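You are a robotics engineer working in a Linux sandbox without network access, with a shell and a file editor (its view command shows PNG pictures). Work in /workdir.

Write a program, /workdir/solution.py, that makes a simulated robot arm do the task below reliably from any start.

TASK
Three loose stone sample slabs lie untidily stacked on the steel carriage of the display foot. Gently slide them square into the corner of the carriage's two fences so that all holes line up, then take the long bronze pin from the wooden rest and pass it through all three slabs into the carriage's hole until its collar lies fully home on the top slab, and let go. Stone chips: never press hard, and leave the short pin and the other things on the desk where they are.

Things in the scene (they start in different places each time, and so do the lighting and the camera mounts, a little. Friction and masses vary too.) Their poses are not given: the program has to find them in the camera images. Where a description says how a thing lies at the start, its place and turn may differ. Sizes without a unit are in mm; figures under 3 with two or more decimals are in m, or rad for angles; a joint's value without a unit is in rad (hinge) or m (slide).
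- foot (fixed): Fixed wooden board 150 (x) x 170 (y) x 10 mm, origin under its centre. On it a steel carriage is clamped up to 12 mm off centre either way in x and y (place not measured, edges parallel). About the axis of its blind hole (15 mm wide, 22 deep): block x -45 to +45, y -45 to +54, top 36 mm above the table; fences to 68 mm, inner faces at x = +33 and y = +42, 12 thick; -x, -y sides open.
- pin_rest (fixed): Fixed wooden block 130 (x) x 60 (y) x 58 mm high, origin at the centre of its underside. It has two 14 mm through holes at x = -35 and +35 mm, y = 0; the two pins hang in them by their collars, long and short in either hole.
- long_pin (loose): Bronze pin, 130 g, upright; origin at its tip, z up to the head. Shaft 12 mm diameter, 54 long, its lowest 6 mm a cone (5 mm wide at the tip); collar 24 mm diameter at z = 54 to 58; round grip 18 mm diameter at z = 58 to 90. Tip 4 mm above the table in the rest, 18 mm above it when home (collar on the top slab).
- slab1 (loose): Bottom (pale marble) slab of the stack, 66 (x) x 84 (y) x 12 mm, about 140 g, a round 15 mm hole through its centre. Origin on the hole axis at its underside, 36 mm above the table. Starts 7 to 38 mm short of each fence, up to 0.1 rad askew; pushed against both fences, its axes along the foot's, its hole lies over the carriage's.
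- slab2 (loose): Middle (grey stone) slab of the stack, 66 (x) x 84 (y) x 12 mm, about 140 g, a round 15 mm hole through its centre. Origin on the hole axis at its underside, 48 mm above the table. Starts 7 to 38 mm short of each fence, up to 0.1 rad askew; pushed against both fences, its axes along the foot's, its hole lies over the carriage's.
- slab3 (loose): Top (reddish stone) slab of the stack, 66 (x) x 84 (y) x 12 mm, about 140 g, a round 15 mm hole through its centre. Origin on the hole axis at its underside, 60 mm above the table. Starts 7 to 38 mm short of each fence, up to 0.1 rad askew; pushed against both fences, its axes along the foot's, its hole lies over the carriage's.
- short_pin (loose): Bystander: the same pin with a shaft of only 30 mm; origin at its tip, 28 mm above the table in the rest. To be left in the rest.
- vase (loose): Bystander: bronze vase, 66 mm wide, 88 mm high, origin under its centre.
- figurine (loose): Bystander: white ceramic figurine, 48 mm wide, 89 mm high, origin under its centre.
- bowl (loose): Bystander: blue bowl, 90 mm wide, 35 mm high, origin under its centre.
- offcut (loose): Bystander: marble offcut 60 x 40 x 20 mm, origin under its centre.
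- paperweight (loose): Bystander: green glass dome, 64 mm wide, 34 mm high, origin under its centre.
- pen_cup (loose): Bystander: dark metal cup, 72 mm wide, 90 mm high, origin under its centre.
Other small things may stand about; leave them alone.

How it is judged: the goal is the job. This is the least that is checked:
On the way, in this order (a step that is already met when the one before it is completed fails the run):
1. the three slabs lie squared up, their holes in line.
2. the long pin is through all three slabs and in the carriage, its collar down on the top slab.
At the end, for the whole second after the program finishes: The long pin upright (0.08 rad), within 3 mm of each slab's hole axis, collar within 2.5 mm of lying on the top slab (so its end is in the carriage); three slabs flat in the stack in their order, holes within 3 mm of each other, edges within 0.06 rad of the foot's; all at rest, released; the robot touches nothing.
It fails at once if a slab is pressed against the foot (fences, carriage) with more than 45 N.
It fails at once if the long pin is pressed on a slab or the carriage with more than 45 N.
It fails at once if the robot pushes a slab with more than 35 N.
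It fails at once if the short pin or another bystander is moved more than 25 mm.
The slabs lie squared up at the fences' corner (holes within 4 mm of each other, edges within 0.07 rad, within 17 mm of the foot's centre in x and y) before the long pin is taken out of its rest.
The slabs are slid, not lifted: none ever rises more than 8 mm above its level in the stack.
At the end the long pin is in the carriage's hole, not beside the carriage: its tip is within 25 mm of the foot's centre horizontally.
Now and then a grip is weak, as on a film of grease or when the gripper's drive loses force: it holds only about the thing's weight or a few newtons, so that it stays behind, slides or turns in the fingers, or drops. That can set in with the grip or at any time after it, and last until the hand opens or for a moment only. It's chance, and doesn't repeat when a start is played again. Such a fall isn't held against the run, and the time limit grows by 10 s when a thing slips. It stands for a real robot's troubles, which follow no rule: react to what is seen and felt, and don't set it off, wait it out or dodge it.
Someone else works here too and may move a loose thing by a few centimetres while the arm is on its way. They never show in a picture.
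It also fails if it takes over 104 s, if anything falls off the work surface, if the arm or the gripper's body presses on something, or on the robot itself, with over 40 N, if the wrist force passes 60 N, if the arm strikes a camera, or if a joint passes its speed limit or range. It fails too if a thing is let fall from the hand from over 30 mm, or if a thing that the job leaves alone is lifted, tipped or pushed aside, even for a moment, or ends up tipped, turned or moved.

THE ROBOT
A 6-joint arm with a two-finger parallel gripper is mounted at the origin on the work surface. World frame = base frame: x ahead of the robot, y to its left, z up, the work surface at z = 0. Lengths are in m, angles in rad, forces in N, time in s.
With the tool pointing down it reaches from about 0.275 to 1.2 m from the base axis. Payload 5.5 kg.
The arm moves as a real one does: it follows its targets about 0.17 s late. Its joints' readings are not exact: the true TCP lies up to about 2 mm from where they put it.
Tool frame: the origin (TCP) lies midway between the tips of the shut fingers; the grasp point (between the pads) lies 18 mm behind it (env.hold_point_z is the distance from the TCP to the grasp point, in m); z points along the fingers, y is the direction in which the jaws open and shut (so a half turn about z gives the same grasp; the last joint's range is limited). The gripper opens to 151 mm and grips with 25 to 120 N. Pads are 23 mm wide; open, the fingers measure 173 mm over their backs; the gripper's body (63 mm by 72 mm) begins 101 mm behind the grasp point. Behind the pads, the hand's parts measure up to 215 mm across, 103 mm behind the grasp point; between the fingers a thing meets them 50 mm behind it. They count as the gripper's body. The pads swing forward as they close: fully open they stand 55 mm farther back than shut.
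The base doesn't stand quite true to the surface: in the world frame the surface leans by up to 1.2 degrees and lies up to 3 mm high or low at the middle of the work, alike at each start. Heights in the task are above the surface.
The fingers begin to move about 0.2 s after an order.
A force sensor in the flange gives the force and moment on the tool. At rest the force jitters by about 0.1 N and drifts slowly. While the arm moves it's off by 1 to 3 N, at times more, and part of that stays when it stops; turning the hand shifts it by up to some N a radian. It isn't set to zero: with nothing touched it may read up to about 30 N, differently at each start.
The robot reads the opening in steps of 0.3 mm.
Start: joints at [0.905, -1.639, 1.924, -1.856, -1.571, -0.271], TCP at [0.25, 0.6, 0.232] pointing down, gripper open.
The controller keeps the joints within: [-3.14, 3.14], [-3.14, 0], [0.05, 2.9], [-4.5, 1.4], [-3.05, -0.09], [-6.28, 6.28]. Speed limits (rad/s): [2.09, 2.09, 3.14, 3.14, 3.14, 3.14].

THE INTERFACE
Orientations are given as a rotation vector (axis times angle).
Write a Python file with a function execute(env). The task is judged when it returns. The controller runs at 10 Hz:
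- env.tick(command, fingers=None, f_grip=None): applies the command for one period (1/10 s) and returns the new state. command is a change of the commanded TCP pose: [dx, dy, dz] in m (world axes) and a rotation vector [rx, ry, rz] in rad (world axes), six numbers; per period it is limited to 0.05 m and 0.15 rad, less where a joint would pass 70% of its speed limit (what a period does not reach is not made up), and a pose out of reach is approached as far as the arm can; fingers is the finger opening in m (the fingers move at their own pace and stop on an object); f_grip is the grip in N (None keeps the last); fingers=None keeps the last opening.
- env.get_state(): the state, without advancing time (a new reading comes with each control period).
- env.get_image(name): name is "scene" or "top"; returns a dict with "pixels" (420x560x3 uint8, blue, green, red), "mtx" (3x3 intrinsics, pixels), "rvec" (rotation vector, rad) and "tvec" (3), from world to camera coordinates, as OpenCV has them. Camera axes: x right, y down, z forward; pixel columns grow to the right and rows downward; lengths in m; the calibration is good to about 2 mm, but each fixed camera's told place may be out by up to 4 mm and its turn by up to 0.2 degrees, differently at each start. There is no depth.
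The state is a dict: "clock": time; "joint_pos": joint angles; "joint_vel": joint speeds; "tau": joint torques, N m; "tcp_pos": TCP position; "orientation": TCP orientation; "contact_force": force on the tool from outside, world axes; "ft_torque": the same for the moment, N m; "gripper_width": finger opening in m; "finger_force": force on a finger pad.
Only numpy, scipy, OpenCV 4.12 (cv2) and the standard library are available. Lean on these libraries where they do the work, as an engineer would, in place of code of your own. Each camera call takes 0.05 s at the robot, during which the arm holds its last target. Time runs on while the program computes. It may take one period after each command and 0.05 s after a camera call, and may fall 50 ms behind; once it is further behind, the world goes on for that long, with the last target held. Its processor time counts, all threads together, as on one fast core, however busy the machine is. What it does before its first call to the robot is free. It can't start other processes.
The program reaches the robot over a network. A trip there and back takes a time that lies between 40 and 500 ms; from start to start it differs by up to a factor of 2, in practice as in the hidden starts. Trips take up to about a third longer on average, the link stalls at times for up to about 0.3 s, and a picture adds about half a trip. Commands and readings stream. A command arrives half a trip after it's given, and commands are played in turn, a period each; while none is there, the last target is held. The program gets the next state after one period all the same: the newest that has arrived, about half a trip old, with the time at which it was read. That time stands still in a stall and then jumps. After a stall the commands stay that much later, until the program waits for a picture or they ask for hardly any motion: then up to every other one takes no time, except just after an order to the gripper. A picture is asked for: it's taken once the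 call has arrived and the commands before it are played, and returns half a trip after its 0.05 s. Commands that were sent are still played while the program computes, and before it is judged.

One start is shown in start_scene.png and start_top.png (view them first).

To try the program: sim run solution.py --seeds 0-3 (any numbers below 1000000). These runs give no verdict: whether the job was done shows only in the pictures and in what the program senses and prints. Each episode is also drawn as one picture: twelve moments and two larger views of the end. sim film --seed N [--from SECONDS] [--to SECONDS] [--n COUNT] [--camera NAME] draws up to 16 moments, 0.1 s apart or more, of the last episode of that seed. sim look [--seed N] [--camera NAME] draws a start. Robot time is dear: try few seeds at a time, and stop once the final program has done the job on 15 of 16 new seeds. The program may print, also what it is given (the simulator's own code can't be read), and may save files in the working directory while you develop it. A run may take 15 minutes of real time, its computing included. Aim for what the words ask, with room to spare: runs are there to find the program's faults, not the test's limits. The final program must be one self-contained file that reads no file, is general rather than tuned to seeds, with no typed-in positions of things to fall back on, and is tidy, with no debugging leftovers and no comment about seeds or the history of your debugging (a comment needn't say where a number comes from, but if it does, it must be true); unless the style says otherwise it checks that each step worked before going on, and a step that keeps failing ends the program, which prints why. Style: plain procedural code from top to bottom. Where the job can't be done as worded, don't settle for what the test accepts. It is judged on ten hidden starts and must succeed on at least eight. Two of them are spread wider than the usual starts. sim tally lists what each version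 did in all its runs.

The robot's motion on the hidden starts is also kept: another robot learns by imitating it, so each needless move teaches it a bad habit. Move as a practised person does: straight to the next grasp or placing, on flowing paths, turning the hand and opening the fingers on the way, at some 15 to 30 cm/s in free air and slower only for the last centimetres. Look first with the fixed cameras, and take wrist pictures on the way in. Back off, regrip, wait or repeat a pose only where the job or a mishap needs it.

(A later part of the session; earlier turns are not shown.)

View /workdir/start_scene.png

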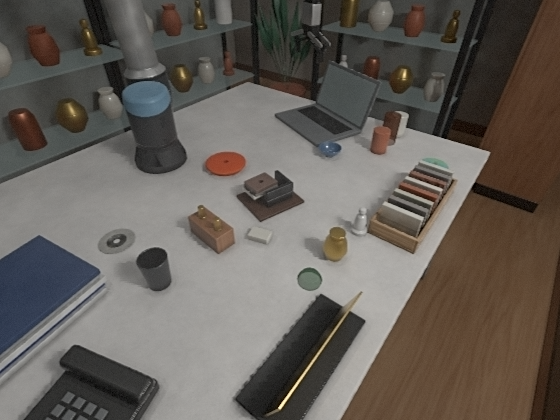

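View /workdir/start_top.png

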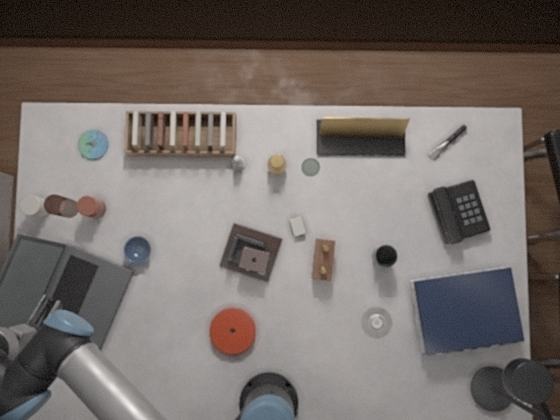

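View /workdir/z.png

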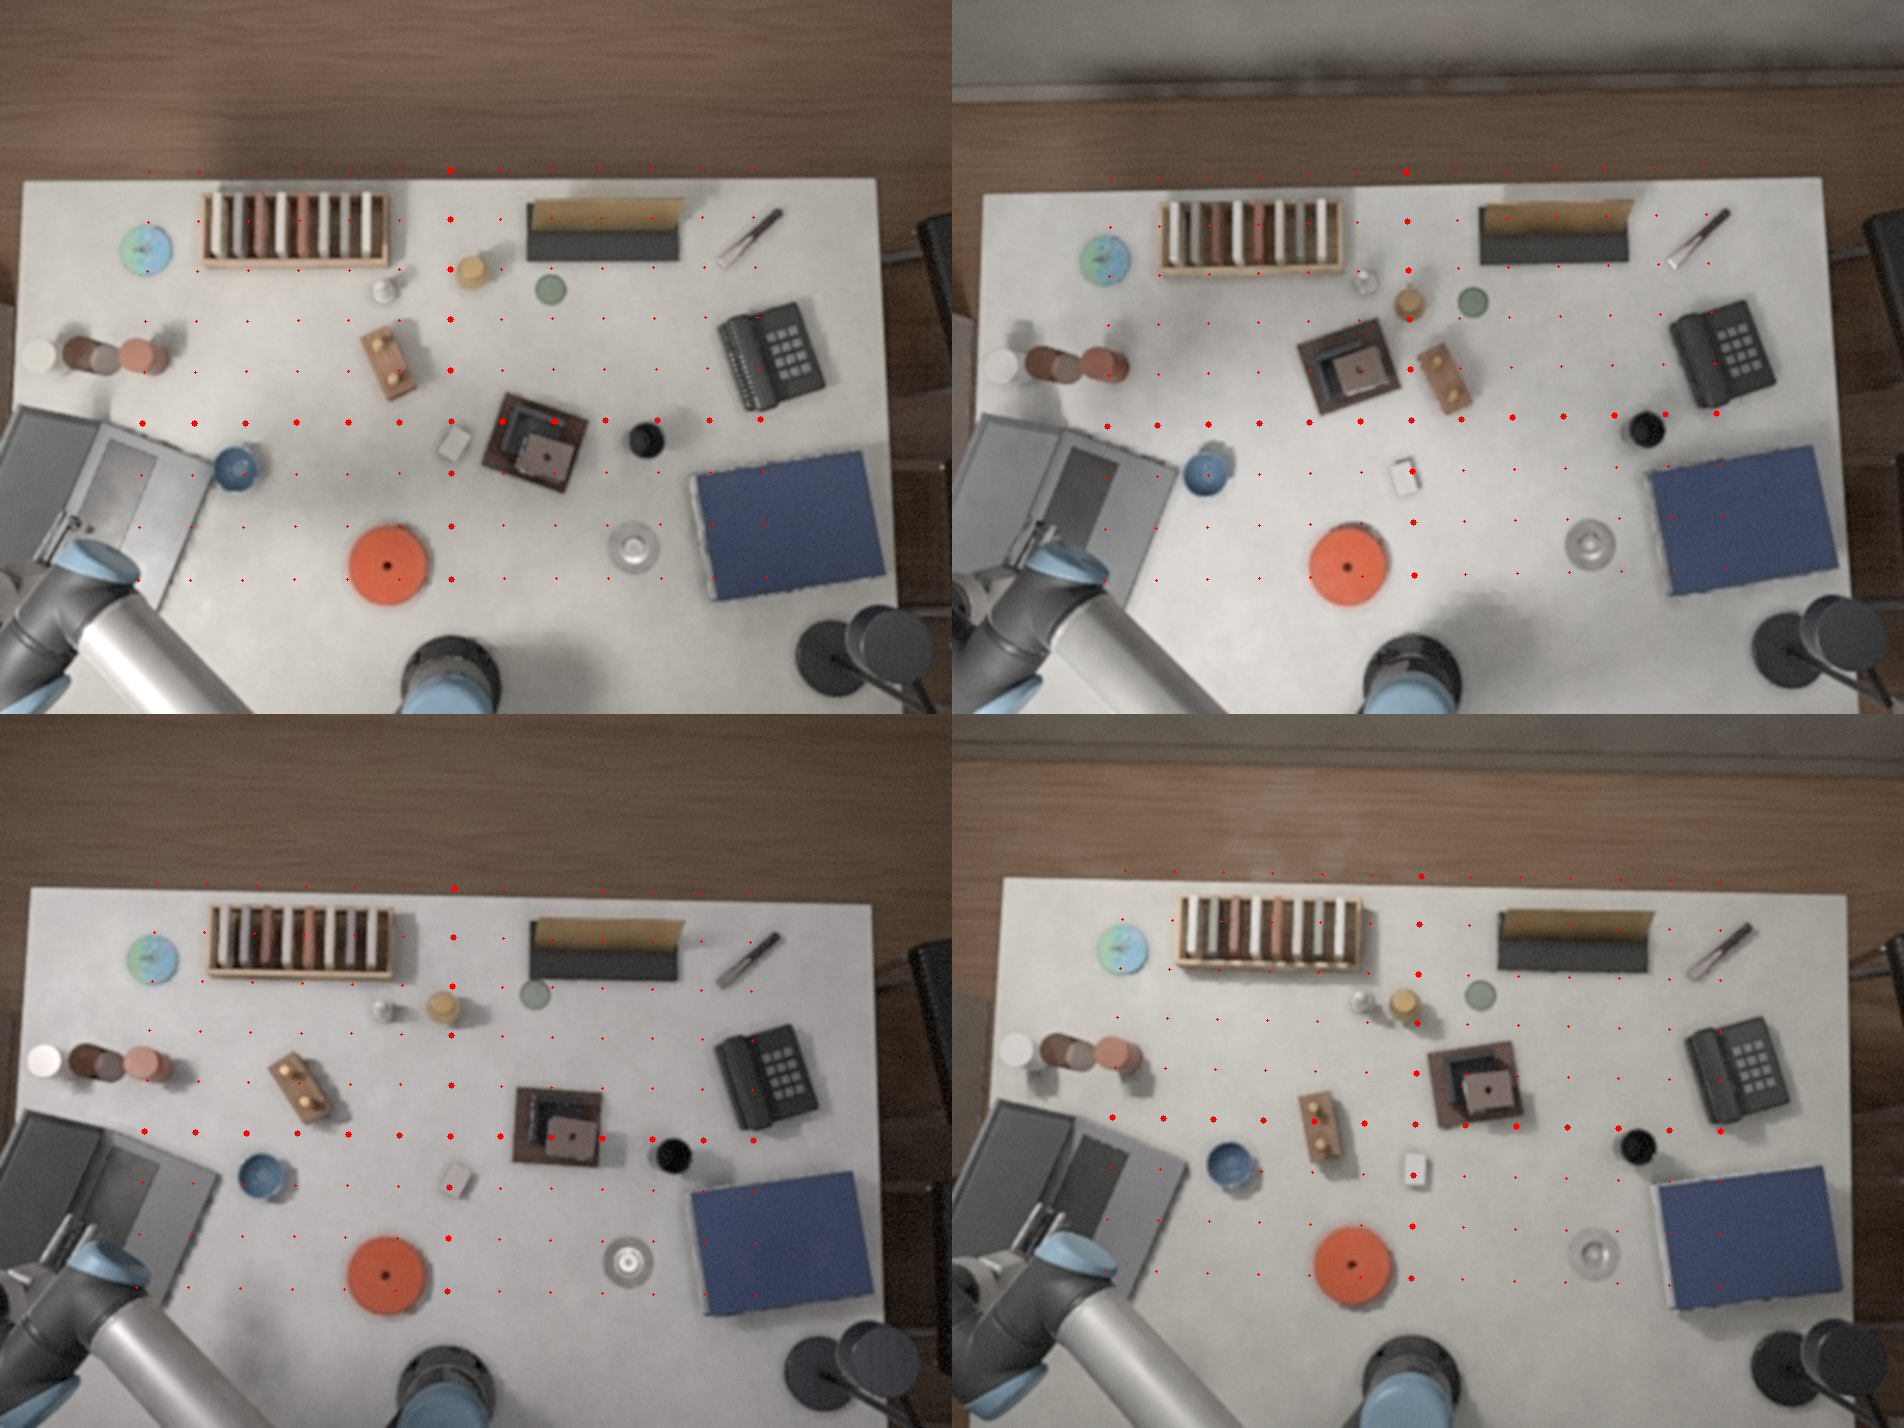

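```bash
cd /workdir; cat > e1.py <<'E'
import numpy as np, pickle, time
from scipy.spatial.transform import Rotation as Ro
def execute(env):
    s=env.get_state(); P=s['tcp_pos'].copy(); R=Ro.from_rotvec(s['orientation']); log=[]; ims=[]
    def tick(p,r,f=None):
        nonlocal P,R,s
        s=env.tick(np.r_[p-P,(r*R.inv()).as_rotvec()],f); P=np.array(p);R=r; log.append((P.copy(),R.as_rotvec(),s))
    def go(p,r,f=None,v=.25):
        p0,r0=P.copy(),R;d=(r*r0.inv()).as_rotvec();p=np.array(p)
        n=int(max(np.linalg.norm(p-p0)/v*15,np.linalg.norm(d)*15,3))
        for i in range(1,n+1):
            u=i/n;u=u*u*(3-2*u);tick(p0+(p-p0)*u,Ro.from_rotvec(d*u)*r0,f)
    def wait(n,f=None):
        for i in range(n):tick(P,R,f)
    D=lambda a:Ro.from_euler('z',a)*Ro.from_euler('x',np.pi)
    for x,y in[(.64,.3),(.38,.22),(.33,-.15),(.68,-.33)]:
        go([x,y,.15],D(.9),0.);go([x,y,.014],R);wait(8);f0=s['contact_force'].copy()
        while (s['contact_force']-f0)[2]<3 and P[2]>-.015: tick(P-[0,0,.0003],R)
        wait(10);print(x,y,P[2],s['tcp_pos'],s['contact_force']-f0)
        for k in range(3):
            tick(P+[0,0,.0004],R);wait(6);print('   ',P[2],s['tcp_pos'][2],s['contact_force']-f0)
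        go([x,y,.15],R)
    for a,f in[(-.75,0.),(-.75,.05),(.82,.05)]:
        go([.84,-.42,.45],D(a),f);wait(15);ims.append((env.get_image('scene'),env.get_state()))
    pickle.dump((log,ims),open('/workdir/data/e1.pkl','wb'))
E
sim run e1.py --seeds 0; python3 -c "
import pickle,cv2,numpy as np
log,ims=pickle.load(open('data/e1.pkl','rb'))
cv2.imwrite('z.png',np.hstack([cv2.resize(i['pixels'][:260,180:380],None,fx=3.2,fy=3.2,interpolation=cv2.INTER_CUBIC) for i,s in ims]))
np.set_printoptions(precision=4,suppress=True,linewidth=200)
for P,R,s in log[:110]:print(round(s['clock'],2),P,s['tcp_pos'],s['contact_force'].round(2),s['ft_torque'].round(3),round(s['gripper_width'],4))
"
```

View /workdir/z.png

```text
seed 0: stopped at 32.07 s: the force at the wrist passed 60 N (32.07 s)
  peaks (forces smoothed over 0.04 s; joint_speed as a share of its limit): {'wrist_N': 60.12, 'joint_speed': 0.37}
  printed:
    0.64 0.3 0.0023000000000000156 [0.64018919 0.30002109 0.00316202] [-12.04833037  -4.76143352  24.64779264]
        0.0027000000000000158 0.00329786244921592 [-7.49592804 -3.45207422 15.49905197]
        0.003100000000000016 0.0033816424172153497 [-3.06485207 -1.57675874  6.74153404]
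        0.003500000000000016 0.003548393801931348 [ 0.06871391 -0.75188813  0.21083747]
    0.38 0.22 0.0029000000000000154 [0.38028569 0.21997873 0.00359197] [-18.2973531   -4.96973738  36.19264303]
        0.0033000000000000156 0.0036939327420610277 [-8.86760392 -2.73212354 18.663803  ]
        0.0037000000000000158 0.0038015956355421515 [-1.21121073 -0.18323159  3.06883007]
        0.004100000000000016 0.004093057882949794 [ 0.57484765  0.14373875 -0.52478938]
seed 0 drawn, picture: /workdir/pics/film_7_0.png
1 run
Traceback (most recent call last):
  File "<string>", line 3, in <module>
    log,ims=pickle.load(open('data/e1.pkl','rb'))
                        ~~~~^^^^^^^^^^^^^^^^^^^^
FileNotFoundError: [Errno 2] No such file or directory: 'data/e1.pkl'
```

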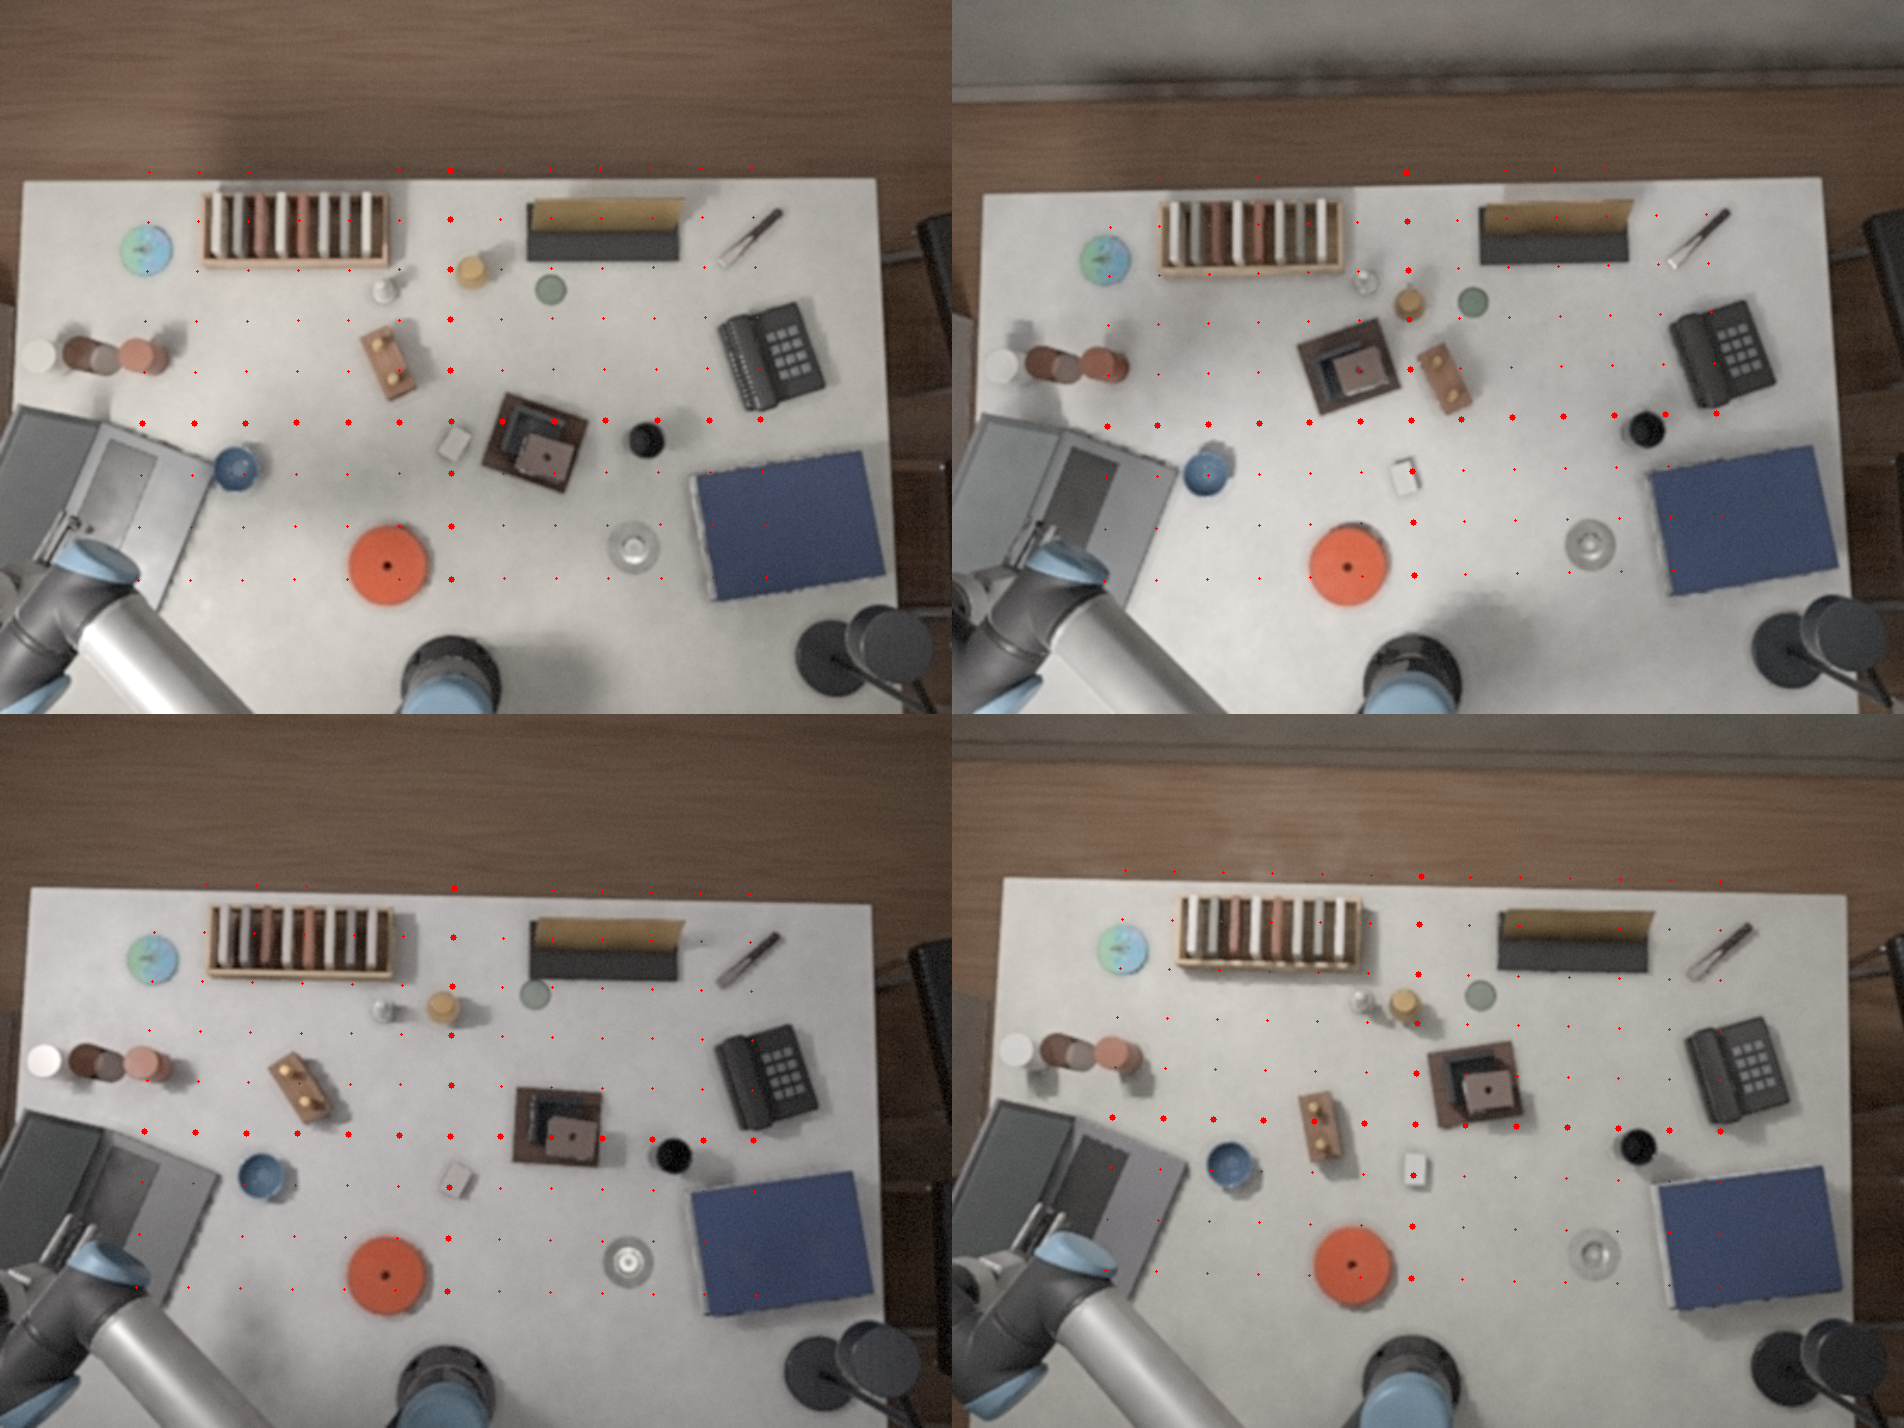

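```bash
cd /workdir; cat > q.py <<'E'
import pickle,cv2,numpy as np
d=pickle.load(open('data/s0.pkl','rb'))
out=[]
for n in('top','scene'):
    c=d[n][0];im=np.mean([x['pixels'] for x in d[n]],0).astype(np.uint8)
    xs=np.arange(.72,.52,-.00025);ys=np.arange(.22,.02,-.00025)
    X,Y=np.meshgrid(xs,ys,indexing='ij');Pw=np.stack([X,Y,0*X+.062],-1)
    R=cv2.Rodrigues(c['rvec'])[0];q=(Pw@R.T+c['tvec'])@c['mtx'].T;q=(q[...,:2]/q[...,2:]).astype(np.float32)
    o=cv2.remap(im,q[...,0],q[...,1],cv2.INTER_CUBIC);o[::80]=0;o[:,::80]=0;out.append(o)
cv2.imwrite('z.png',np.hstack(out))
E
python3 q.py
```

View /workdir/z.png

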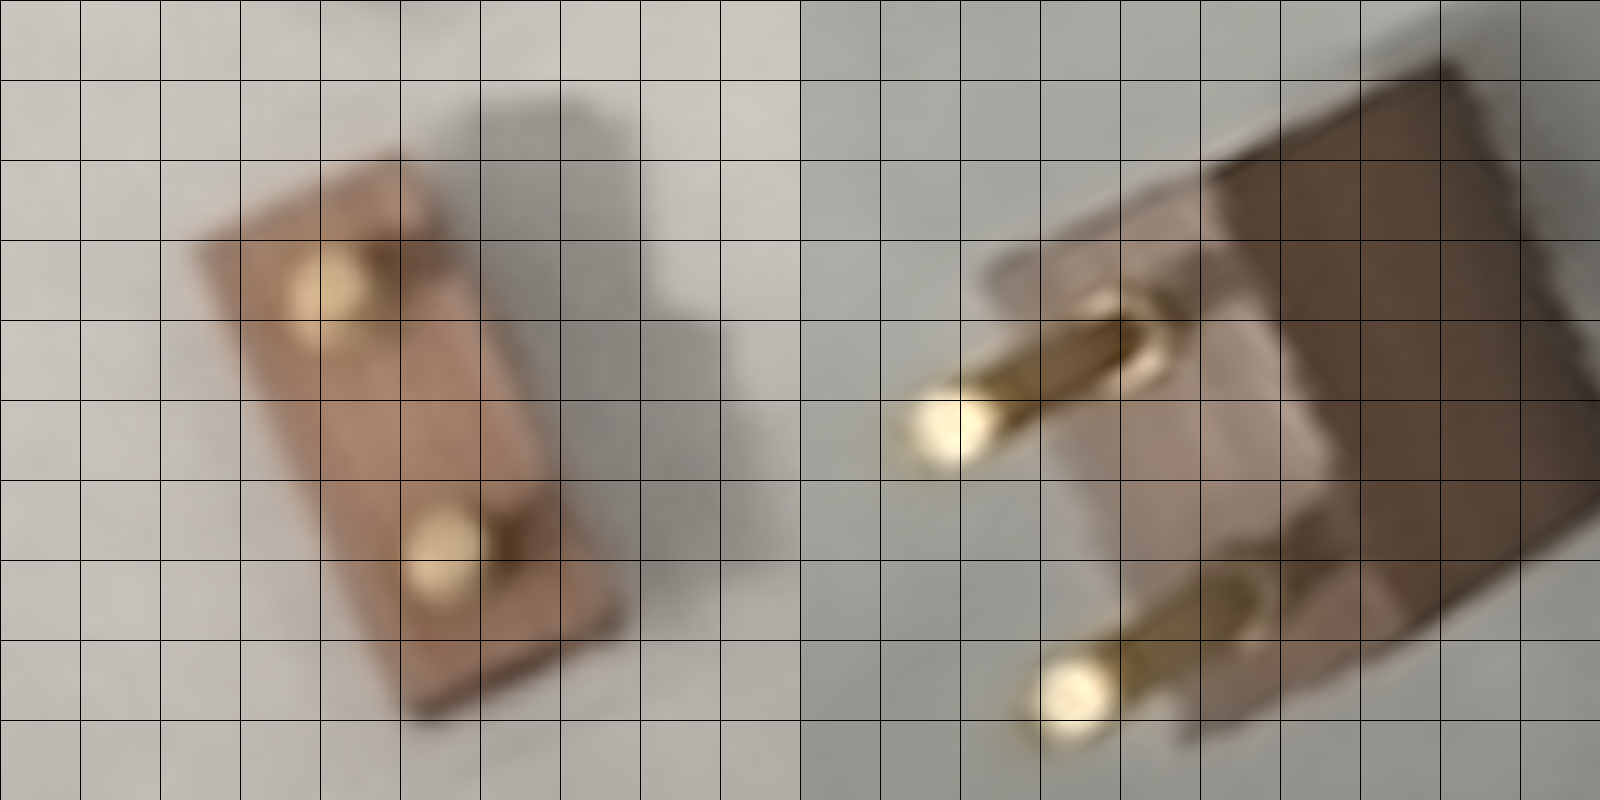

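```bash
cd /workdir; cat > common.txt <<'E'
import numpy as np, pickle, time
from scipy.spatial.transform import Rotation as Ro
np.set_printoptions(precision=4,suppress=True,linewidth=200)
def execute(env):
    s=env.get_state(); P=s['tcp_pos'].copy(); R=Ro.from_rotvec(s['orientation']); log=[]; ims=[]
    def tick(p,r,f=None,g=None):
        nonlocal P,R,s
        s=env.tick(np.r_[p-P,(r*R.inv()).as_rotvec()],f,g); P=np.array(p);R=r; log.append((P.copy(),R.as_rotvec(),s))
    def go(p,r,f=None,v=.3):
        p0,r0=P.copy(),R;d=(r*r0.inv()).as_rotvec();p=np.array(p)
        n=int(max(np.linalg.norm(p-p0)/v*15,np.linalg.norm(d)*13,3))
        for i in range(1,n+1):
            u=i/n;u=u*u*(3-2*u);tick(p0+(p-p0)*u,Ro.from_rotvec(d*u)*r0,f)
    def wait(n,f=None,g=None):
        for i in range(n):tick(P,R,f,g)
    D=lambda a:Ro.from_euler('z',a)*Ro.from_euler('x',np.pi)
    def touch(d,lead=.0007,step=.0002,thr=3,mx=.02):
        d=np.array(d,float);wait(7);f0=s['contact_force'].copy();p0=P.copy()
        while -(s['contact_force']-f0)@d<thr and (P-p0)@d<mx: tick(P+d*np.clip(lead-(P-s['tcp_pos'])@d,0,step),R)
        wait(6);print('touch',P,s['tcp_pos'],s['contact_force']-f0)
        for k in range(2):
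            tick(P-d*.0003,R);wait(6);print('   ',P@d,s['tcp_pos']@d,s['contact_force']-f0)
E
cp common.txt e1.py; cat >> e1.py <<'E'
    c=np.array([.609,.1195,0]);n=np.array([np.sin(.43),-np.cos(.43),0]);Z=np.array([0,0,1.])
    go(c+n*.06+Z*.16,D(.43),0.)
    for a,f,off in[(.43,0.,.048),(.43+np.pi/2,0.,.050)]:
        go(c+n*.07+Z*.045,D(a),f);go(c+n*off+Z*.045,R);touch(-n,lead=.001,step=.0003);go(c+n*.07+Z*.045,R)
    go(P+Z*.1,R)
    for x,y in[(.33,-.15),(.68,-.33)]:
        go([x,y,.15],D(.9),0.);go([x,y,.010],R);touch(-Z)
        go([x,y,.15],R)
    for a,f in[(-.75,0.),(-.75,.05),(.82,.05)]:
        go([.84,-.42,.45],D(a),f);wait(10);ims.append((env.get_image('scene'),env.get_state()))
    pickle.dump((log,ims),open('/workdir/data/e1.pkl','wb'))
E
sim run e1.py --seeds 0; python3 -c "
import pickle,cv2,numpy as np
log,ims=pickle.load(open('data/e1.pkl','rb'))
cv2.imwrite('z.png',np.hstack([cv2.resize(i['pixels'][:300,180:380],None,fx=3.2,fy=3.2,interpolation=cv2.INTER_CUBIC) for i,s in ims]))
np.set_printoptions(precision=4,suppress=True,linewidth=200)
for P,R,s in log[20:130]:print(round(s['clock'],2),P,s['tcp_pos'],s['contact_force'].round(2),s['ft_torque'].round(3),round(s['gripper_width'],4))
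"
```

View /workdir/z.png

```text
seed 0: ran (51.59 s)
  peaks (forces smoothed over 0.04 s; joint_speed as a share of its limit): {'wrist_N': 23.76, 'joint_speed': 0.38}
  printed:
    touch [0.6264 0.0815 0.045 ] [0.6267 0.0808 0.0451] [ 4.7736 -6.3891 -5.8272]
        -0.1873967758361461 -0.18796384886688458 [ 3.4823 -5.0665 -4.1538]
        -0.18769677583614613 -0.1880687326337294 [ 2.2408 -3.2806 -2.9105]
    touch [0.6271 0.08   0.045 ] [0.6274 0.0793 0.0451] [ 3.3321 -8.1647 -4.0066]
        -0.1889788988024698 -0.18961560494833513 [ 2.2523 -6.5387 -3.1468]
        -0.18927889880246976 -0.1896801105299075 [ 1.1055 -4.175  -1.7622]
    touch [ 0.33   -0.15    0.0005] [ 0.3302 -0.1501  0.0009] [-7.738   8.2134 21.5224]
        -0.0007519393493288309 -0.001008024368990442 [-3.1715  2.999   9.081 ]
        -0.0010519393493288308 -0.0010699209539494214 [-1.0392 -0.0578  1.0814]
    touch [ 0.68   -0.33   -0.0025] [ 0.6801 -0.3301 -0.0019] [-5.472   3.6484 12.562 ]
        0.00216399903369346 0.001826622676861945 [-2.5381  1.7542  6.8044]
        0.0018639990336934602 0.0017219438876500959 [-0.4327  0.536   1.8782]
seed 0 drawn, picture: /workdir/pics/film_8_0.png
1 run
2.05 [0.5186 0.2257 0.1816] [0.4735 0.2906 0.1903] [  7.65   4.64 -10.15] [ 0.058 -0.284 -0.076] 0.0
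2.15 [0.5345 0.2037 0.1787] [0.4905 0.2669 0.1871] [  6.16   5.5  -10.68] [ 0.072 -0.287 -0.083] 0.0
2.25 [0.5496 0.1826 0.1758] [0.5071 0.2437 0.184 ] [ 6.93  4.36 -9.44] [ 0.034 -0.275 -0.07 ] 0.0
2.35 [0.5639 0.1626 0.1731] [0.5232 0.2211 0.181 ] [  7.45   3.75 -10.96] [ 0.002 -0.301 -0.087] -0.0
2.45 [0.5773 0.144  0.1706] [0.5387 0.1993 0.1781] [  7.22   4.8  -10.45] [ 0.024 -0.301 -0.083] 0.0
2.55 [0.5895 0.127  0.1683] [0.5535 0.1786 0.1753] [  7.83   3.71 -10.32] [ 0.008 -0.329 -0.09 ] 0.0
2.64 [0.6005 0.1116 0.1663] [0.5663 0.1606 0.1729] [  8.25   3.58 -10.21] [-0.008 -0.34  -0.087] 0.0
2.75 [0.6102 0.0981 0.1645] [0.5803 0.1409 0.1702] [  8.09   3.86 -10.57] [-0.022 -0.316 -0.089] 0.0
2.85 [0.6185 0.0866 0.1629] [0.5921 0.1243 0.1681] [  8.18   2.3  -10.06] [-0.037 -0.34  -0.087] 0.0
2.95 [0.6251 0.0774 0.1617] [0.6026 0.1094 0.1661] [ 8.62  3.31 -9.44] [-0.028 -0.339 -0.084] 0.0
3.04 [0.63   0.0706 0.1608] [0.6111 0.0975 0.1644] [ 8.69  3.65 -9.54] [-0.015 -0.365 -0.087] 0.0
3.15 [0.633  0.0664 0.1602] [0.6194 0.0857 0.1629] [  8.55   2.53 -10.82] [-0.065 -0.343 -0.079] 0.0
3.25 [0.634 0.065 0.16 ] [0.6255 0.0772 0.1617] [ 8.78  2.43 -9.63] [-0.055 -0.365 -0.086] 0.0
3.35 [0.6344 0.064  0.148 ] [0.6298 0.0711 0.1608] [  8.28   2.   -10.  ] [-0.084 -0.357 -0.072] 0.0
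3.45 [0.6355 0.0618 0.1195] [0.6324 0.0675 0.1595] [ 7.91  2.84 -8.6 ] [-0.036 -0.328 -0.086] 0.0
3.55 [0.6367 0.0591 0.0855] [0.6343 0.0652 0.1521] [ 8.26  2.84 -8.3 ] [ 0.015 -0.297 -0.081] -0.0
3.65 [0.6377 0.0568 0.057 ] [0.6359 0.0631 0.1337] [ 7.87  3.39 -8.67] [ 0.042 -0.305 -0.077] -0.0
3.75 [0.6382 0.0559 0.045 ] [0.6371 0.0607 0.1068] [  8.33   3.1  -10.66] [ 0.01  -0.317 -0.083] -0.0
3.85 [0.6358 0.0611 0.045 ] [0.6377 0.0585 0.0792] [  8.57   2.29 -11.18] [-0.022 -0.3   -0.077] 0.0
3.95 [0.6314 0.0707 0.045 ] [0.6374 0.0576 0.0597] [  8.33   2.43 -12.36] [-0.105 -0.338 -0.08 ] 0.0
4.05 [0.629  0.0759 0.045 ] [0.6362 0.0598 0.0505] [  8.71   2.49 -11.38] [-0.109 -0.369 -0.087] 0.0
4.15 [0.629  0.0759 0.045 ] [0.6336 0.0655 0.0469] [  8.53   3.13 -10.5 ] [ 0.026 -0.317 -0.088] -0.0
4.25 [0.629  0.0759 0.045 ] [0.6312 0.0711 0.0457] [ 9.05  2.86 -9.9 ] [ 0.096 -0.297 -0.092] -0.0
4.35 [0.629  0.0759 0.045 ] [0.6299 0.074  0.0453] [  8.09   2.52 -11.3 ] [ 0.031 -0.27  -0.078] -0.0
4.45 [0.629  0.0759 0.045 ] [0.6293 0.0752 0.0451] [  8.35   2.82 -11.08] [ 0.007 -0.288 -0.086] -0.0
4.55 [0.629  0.0759 0.045 ] [0.6291 0.0757 0.045 ] [  8.51   2.68 -10.39] [ 0.006 -0.312 -0.088] 0.0
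4.65 [0.629  0.0759 0.045 ] [0.6291 0.0758 0.045 ] [  8.39   2.64 -10.48] [-0.013 -0.297 -0.084] -0.0
4.75 [0.629  0.0759 0.045 ] [0.629  0.0759 0.045 ] [  8.32   2.33 -10.2 ] [-0.001 -0.302 -0.088] -0.0
4.85 [0.6289 0.0761 0.045 ] [0.629  0.0759 0.045 ] [  8.31   2.28 -10.53] [-0.015 -0.297 -0.085] -0.0
4.95 [0.6288 0.0764 0.045 ] [0.629  0.0759 0.045 ] [  8.37   2.63 -10.53] [-0.012 -0.303 -0.073] 0.0
5.05 [0.6286 0.0767 0.045 ] [0.6289 0.0761 0.045 ] [  8.09   2.41 -10.33] [-0.022 -0.304 -0.082] 0.0
5.14 [0.6285 0.077  0.045 ] [0.6288 0.0763 0.045 ] [  8.11   2.31 -10.65] [-0.009 -0.292 -0.076] 0.0
5.25 [0.6284 0.0772 0.045 ] [0.6287 0.0765 0.045 ] [  7.88   1.82 -10.25] [-0.014 -0.305 -0.083] 0.0
5.35 [0.6283 0.0774 0.045 ] [0.6286 0.0768 0.045 ] [ 8.25  2.67 -9.97] [-0.01  -0.302 -0.093] 0.0
5.44 [0.6282 0.0777 0.045 ] [0.6286 0.077  0.0451] [  7.96   2.31 -10.01] [-0.019 -0.289 -0.077] 0.0
5.55 [0.6281 0.0779 0.045 ] [0.6284 0.0773 0.045 ] [ 8.39  2.26 -9.97] [-0.013 -0.316 -0.08 ] 0.0
5.65 [0.628  0.0782 0.045 ] [0.6282 0.0776 0.045 ] [  7.98   2.48 -10.13] [-0.016 -0.298 -0.081] -0.0
5.75 [0.6278 0.0784 0.045 ] [0.6282 0.0777 0.045 ] [  8.48   2.21 -10.4 ] [-0.021 -0.314 -0.086] 0.0
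5.85 [0.6277 0.0786 0.045 ] [0.6281 0.078  0.045 ] [  8.4    2.49 -10.48] [-0.013 -0.308 -0.087] -0.0
5.95 [0.6276 0.0789 0.045 ] [0.6279 0.0783 0.045 ] [  8.71   2.3  -10.46] [-0.015 -0.312 -0.081] 0.0
6.05 [0.6275 0.0792 0.045 ] [0.6278 0.0785 0.045 ] [  8.35   2.44 -10.3 ] [-0.004 -0.307 -0.074] 0.0
6.15 [0.6274 0.0794 0.045 ] [0.6277 0.0788 0.045 ] [  8.74   2.66 -10.65] [-0.007 -0.32  -0.082] -0.0
6.24 [0.6273 0.0797 0.045 ] [0.6276 0.079  0.045 ] [  8.48   2.85 -10.77] [-0.014 -0.315 -0.084] 0.0
6.35 [0.6272 0.0799 0.045 ] [0.6275 0.0793 0.045 ] [  8.79   2.9  -10.37] [ 0.013 -0.319 -0.092] 0.0
6.44 [0.6271 0.0801 0.045 ] [0.6274 0.0795 0.045 ] [  8.65   2.86 -10.58] [ 0.004 -0.321 -0.086] 0.0
6.55 [0.6269 0.0804 0.045 ] [0.6272 0.0797 0.045 ] [  8.64   2.6  -10.4 ] [-0.008 -0.326 -0.081] 0.0
6.65 [0.6268 0.0806 0.045 ] [0.6271 0.08   0.045 ] [  8.62   2.74 -10.53] [-0.004 -0.314 -0.083] 0.0
6.75 [0.6267 0.0809 0.045 ] [0.627  0.0802 0.045 ] [  8.77   3.17 -10.15] [ 0.005 -0.322 -0.1  ] 0.0
6.85 [0.6266 0.0811 0.045 ] [0.6269 0.0805 0.045 ] [  9.04   2.08 -10.83] [-0.364 -0.475 -0.094] -0.0
6.94 [0.6265 0.0814 0.045 ] [0.6269 0.0806 0.045 ] [  9.66   0.86 -11.99] [-0.907 -0.815 -0.098] -0.0
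7.05 [0.6264 0.0815 0.045 ] [0.6268 0.0807 0.0451] [ 10.83  -1.1  -13.45] [-1.566 -1.267 -0.113] -0.0
7.15 [0.6264 0.0815 0.045 ] [0.6268 0.0808 0.0451] [ 11.78  -2.57 -15.05] [-2.244 -1.74  -0.131] -0.0
7.25 [0.6264 0.0815 0.045 ] [0.6268 0.0808 0.0451] [ 12.52  -3.43 -15.9 ] [-2.596 -1.98  -0.141] -0.0
7.35 [0.6264 0.0815 0.045 ] [0.6268 0.0808 0.0451] [ 13.02  -3.49 -15.83] [-2.732 -2.083 -0.146] -0.0
7.45 [0.6264 0.0815 0.045 ] [0.6267 0.0808 0.0451] [ 13.11  -4.02 -15.94] [-2.788 -2.092 -0.143] -0.0
7.55 [0.6264 0.0815 0.045 ] [0.6268 0.0808 0.0451] [ 12.95  -3.94 -15.95] [-2.799 -2.115 -0.147] -0.0
7.65 [0.6264 0.0815 0.045 ] [0.6267 0.0808 0.0451] [ 13.09  -4.06 -16.03] [-2.82  -2.119 -0.139] -0.0
7.75 [0.6266 0.0812 0.045 ] [0.6268 0.0808 0.0451] [ 13.    -3.93 -16.34] [-2.8   -2.127 -0.145] -0.0
7.85 [0.6266 0.0812 0.045 ] [0.6268 0.0808 0.0451] [ 12.84  -3.8  -16.01] [-2.71  -2.037 -0.147] -0.0
7.95 [0.6266 0.0812 0.045 ] [0.6268 0.0807 0.045 ] [ 12.43  -3.19 -15.25] [-2.543 -1.818 -0.13 ] -0.0
8.05 [0.6266 0.0812 0.045 ] [0.6268 0.0807 0.045 ] [ 12.13  -2.7  -15.01] [-2.393 -1.691 -0.144] -0.0
8.15 [0.6266 0.0812 0.045 ] [0.6268 0.0806 0.0451] [ 12.01  -2.53 -14.61] [-2.333 -1.651 -0.132] -0.0
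8.25 [0.6266 0.0812 0.045 ] [0.6268 0.0807 0.0451] [ 11.94  -2.78 -14.42] [-2.303 -1.633 -0.131] -0.0
8.35 [0.6266 0.0812 0.045 ] [0.6268 0.0807 0.0451] [ 11.8   -2.74 -14.35] [-2.297 -1.625 -0.128] -0.0
8.45 [0.6267 0.0809 0.045 ] [0.6268 0.0807 0.045 ] [ 12.    -2.51 -14.4 ] [-2.289 -1.633 -0.129] -0.0
8.55 [0.6267 0.0809 0.045 ] [0.6268 0.0806 0.0451] [ 11.54  -2.29 -14.46] [-2.164 -1.556 -0.129] -0.0
8.65 [0.6267 0.0809 0.045 ] [0.6268 0.0806 0.0451] [ 11.09  -1.65 -13.64] [-1.798 -1.295 -0.125] -0.0
8.75 [0.6267 0.0809 0.045 ] [0.6269 0.0806 0.0451] [ 10.63  -1.04 -13.3 ] [-1.641 -1.18  -0.126] -0.0
8.85 [0.6267 0.0809 0.045 ] [0.6268 0.0806 0.045 ] [ 10.72  -0.84 -13.13] [-1.574 -1.145 -0.124] -0.0
8.95 [0.6267 0.0809 0.045 ] [0.6268 0.0806 0.0451] [ 10.42  -0.68 -12.95] [-1.558 -1.136 -0.123] -0.0
9.05 [0.6267 0.0809 0.045 ] [0.6268 0.0806 0.045 ] [ 10.56  -0.95 -13.11] [-1.55  -1.134 -0.132] -0.0
9.15 [0.6297 0.0744 0.045 ] [0.6269 0.0806 0.045 ] [ 10.57  -0.89 -13.  ] [-1.54  -1.129 -0.106] -0.0
9.25 [0.6352 0.0624 0.045 ] [0.627  0.0802 0.045 ] [  8.     3.85 -10.06] [ 0.142 -0.244 -0.086] -0.0
9.35 [0.6382 0.0559 0.045 ] [0.6286 0.0767 0.045 ] [  8.96   4.08 -10.58] [ 0.159 -0.267 -0.09 ] -0.0
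9.44 [0.6382 0.0559 0.045 ] [0.6318 0.0699 0.0451] [ 7.66  3.45 -9.64] [ 0.013 -0.304 -0.078] 0.0
9.55 [0.6382 0.0559 0.045 ] [0.6355 0.0621 0.0451] [  8.55   2.26 -10.35] [-0.122 -0.365 -0.078] 0.0
9.65 [0.6382 0.0559 0.045 ] [0.6371 0.0583 0.045 ] [ 8.34  1.69 -9.83] [-0.081 -0.328 -0.09 ] 0.0
9.75 [0.6382 0.0559 0.045 ] [0.6378 0.0568 0.045 ] [  8.14   2.25 -10.28] [-0.023 -0.322 -0.077] 0.0
9.85 [0.6382 0.0559 0.045 ] [0.638  0.0562 0.045 ] [ 8.45  3.48 -9.39] [ 0.024 -0.321 -0.089] -0.0
9.95 [0.6382 0.0559 0.045 ] [0.6381 0.056  0.045 ] [ 7.55  3.56 -9.91] [ 0.02  -0.308 -0.081] 0.0
10.05 [0.6382 0.0559 0.045 ] [0.6382 0.0559 0.045 ] [  6.86   5.31 -10.3 ] [ 0.086 -0.278 -0.08 ] 0.0
10.15 [0.6382 0.0559 0.045 ] [0.6382 0.0559 0.045 ] [  7.32   5.4  -10.17] [ 0.097 -0.303 -0.099] 0.0
10.25 [0.6382 0.0559 0.045 ] [0.6382 0.0559 0.0451] [ 5.44  5.28 -9.97] [ 0.1   -0.269 -0.08 ] 0.0
10.34 [0.6382 0.0559 0.045 ] [0.6382 0.0559 0.045 ] [  4.91   5.35 -10.4 ] [ 0.103 -0.224 -0.071] 0.0
10.45 [0.6382 0.0559 0.045 ] [0.6382 0.0559 0.045 ] [  4.2    6.95 -10.75] [ 0.161 -0.22  -0.079] -0.0
10.55 [0.6382 0.0559 0.045 ] [0.6382 0.0559 0.045 ] [ 3.51  6.36 -9.63] [ 0.167 -0.191 -0.066] 0.0
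10.65 [0.6382 0.0559 0.045 ] [0.6382 0.0559 0.045 ] [ 3.04  5.88 -9.68] [ 0.16  -0.168 -0.066] 0.0
10.75 [0.6382 0.0559 0.045 ] [0.6382 0.0559 0.045 ] [ 0.89  6.1  -9.88] [ 0.184 -0.131 -0.058] -0.0
10.85 [0.6382 0.0559 0.045 ] [0.6382 0.0559 0.045 ] [  0.16   6.46 -10.28] [ 0.21  -0.107 -0.059] 0.0
10.95 [0.6382 0.0559 0.045 ] [0.6382 0.0559 0.045 ] [  0.39   6.08 -10.78] [ 0.187 -0.109 -0.059] 0.0
11.05 [0.6382 0.0559 0.045 ] [0.6382 0.0559 0.045 ] [ -0.55   6.08 -10.18] [ 0.197 -0.058 -0.049] 0.0
11.15 [0.6382 0.0559 0.045 ] [0.6382 0.0559 0.045 ] [ -2.45   5.77 -10.76] [ 0.184 -0.026 -0.043] 0.0
11.25 [0.6382 0.0559 0.045 ] [0.6382 0.0559 0.045 ] [ -2.9    5.49 -10.23] [ 0.181 -0.003 -0.049] -0.0
11.35 [0.6382 0.0559 0.045 ] [0.6382 0.0559 0.045 ] [ -3.72   5.64 -10.47] [ 0.204  0.013 -0.061] 0.0
11.44 [0.636  0.0606 0.045 ] [0.6382 0.0559 0.045 ] [ -3.24   4.81 -10.88] [ 0.189  0.001 -0.041] 0.0
11.55 [0.632  0.0693 0.045 ] [0.638  0.0563 0.045 ] [ -3.02   4.89 -10.29] [ 0.112 -0.034 -0.054] 0.0
11.65 [0.6298 0.0741 0.045 ] [0.6368 0.059  0.0451] [-2.98  4.03 -9.55] [ 0.068 -0.035 -0.058] 0.0
11.75 [0.6298 0.0741 0.045 ] [0.6343 0.0645 0.045 ] [ -3.22   3.69 -10.12] [ 0.172  0.011 -0.045] -0.0
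11.85 [0.6298 0.0741 0.045 ] [0.6319 0.0696 0.045 ] [ -3.63   4.51 -10.32] [ 0.256  0.036 -0.046] -0.0
11.95 [0.6298 0.0741 0.045 ] [0.6306 0.0723 0.045 ] [ -2.35   4.69 -10.57] [ 0.224  0.007 -0.04 ] 0.0
12.04 [0.6298 0.0741 0.045 ] [0.6302 0.0734 0.0451] [ -3.2    4.26 -10.58] [ 0.182  0.002 -0.044] 0.0
12.15 [0.6298 0.0741 0.045 ] [0.6299 0.0739 0.045 ] [ -2.87   4.3  -10.5 ] [ 0.166 -0.003 -0.044] 0.0
12.25 [0.6298 0.0741 0.045 ] [0.6298 0.074  0.045 ] [ -3.02   4.54 -10.47] [ 0.177  0.005 -0.055] 0.0
12.35 [0.6298 0.0741 0.045 ] [0.6299 0.074  0.045 ] [ -3.08   4.48 -10.53] [ 0.184  0.015 -0.043] 0.0
12.45 [0.6297 0.0743 0.045 ] [0.6298 0.0741 0.045 ] [ -3.31   4.44 -10.35] [ 0.176  0.007 -0.033] 0.0
12.55 [0.6296 0.0746 0.045 ] [0.6299 0.0741 0.0451] [ -3.14   4.47 -10.32] [ 0.171  0.012 -0.045] 0.0
12.65 [0.6295 0.0749 0.045 ] [0.6298 0.0743 0.0451] [ -3.04   4.6  -10.34] [ 0.171  0.004 -0.042] 0.0
12.75 [0.6293 0.0751 0.045 ] [0.6297 0.0744 0.0451] [ -3.37   4.62 -10.19] [ 0.182  0.004 -0.043] 0.0
12.85 [0.6293 0.0753 0.045 ] [0.6296 0.0747 0.0451] [ -3.1    4.68 -10.29] [ 0.179 -0.004 -0.049] 0.0
12.95 [0.6291 0.0756 0.045 ] [0.6294 0.075  0.045 ] [ -3.14   4.39 -10.29] [ 0.165 -0.003 -0.046] -0.0
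```

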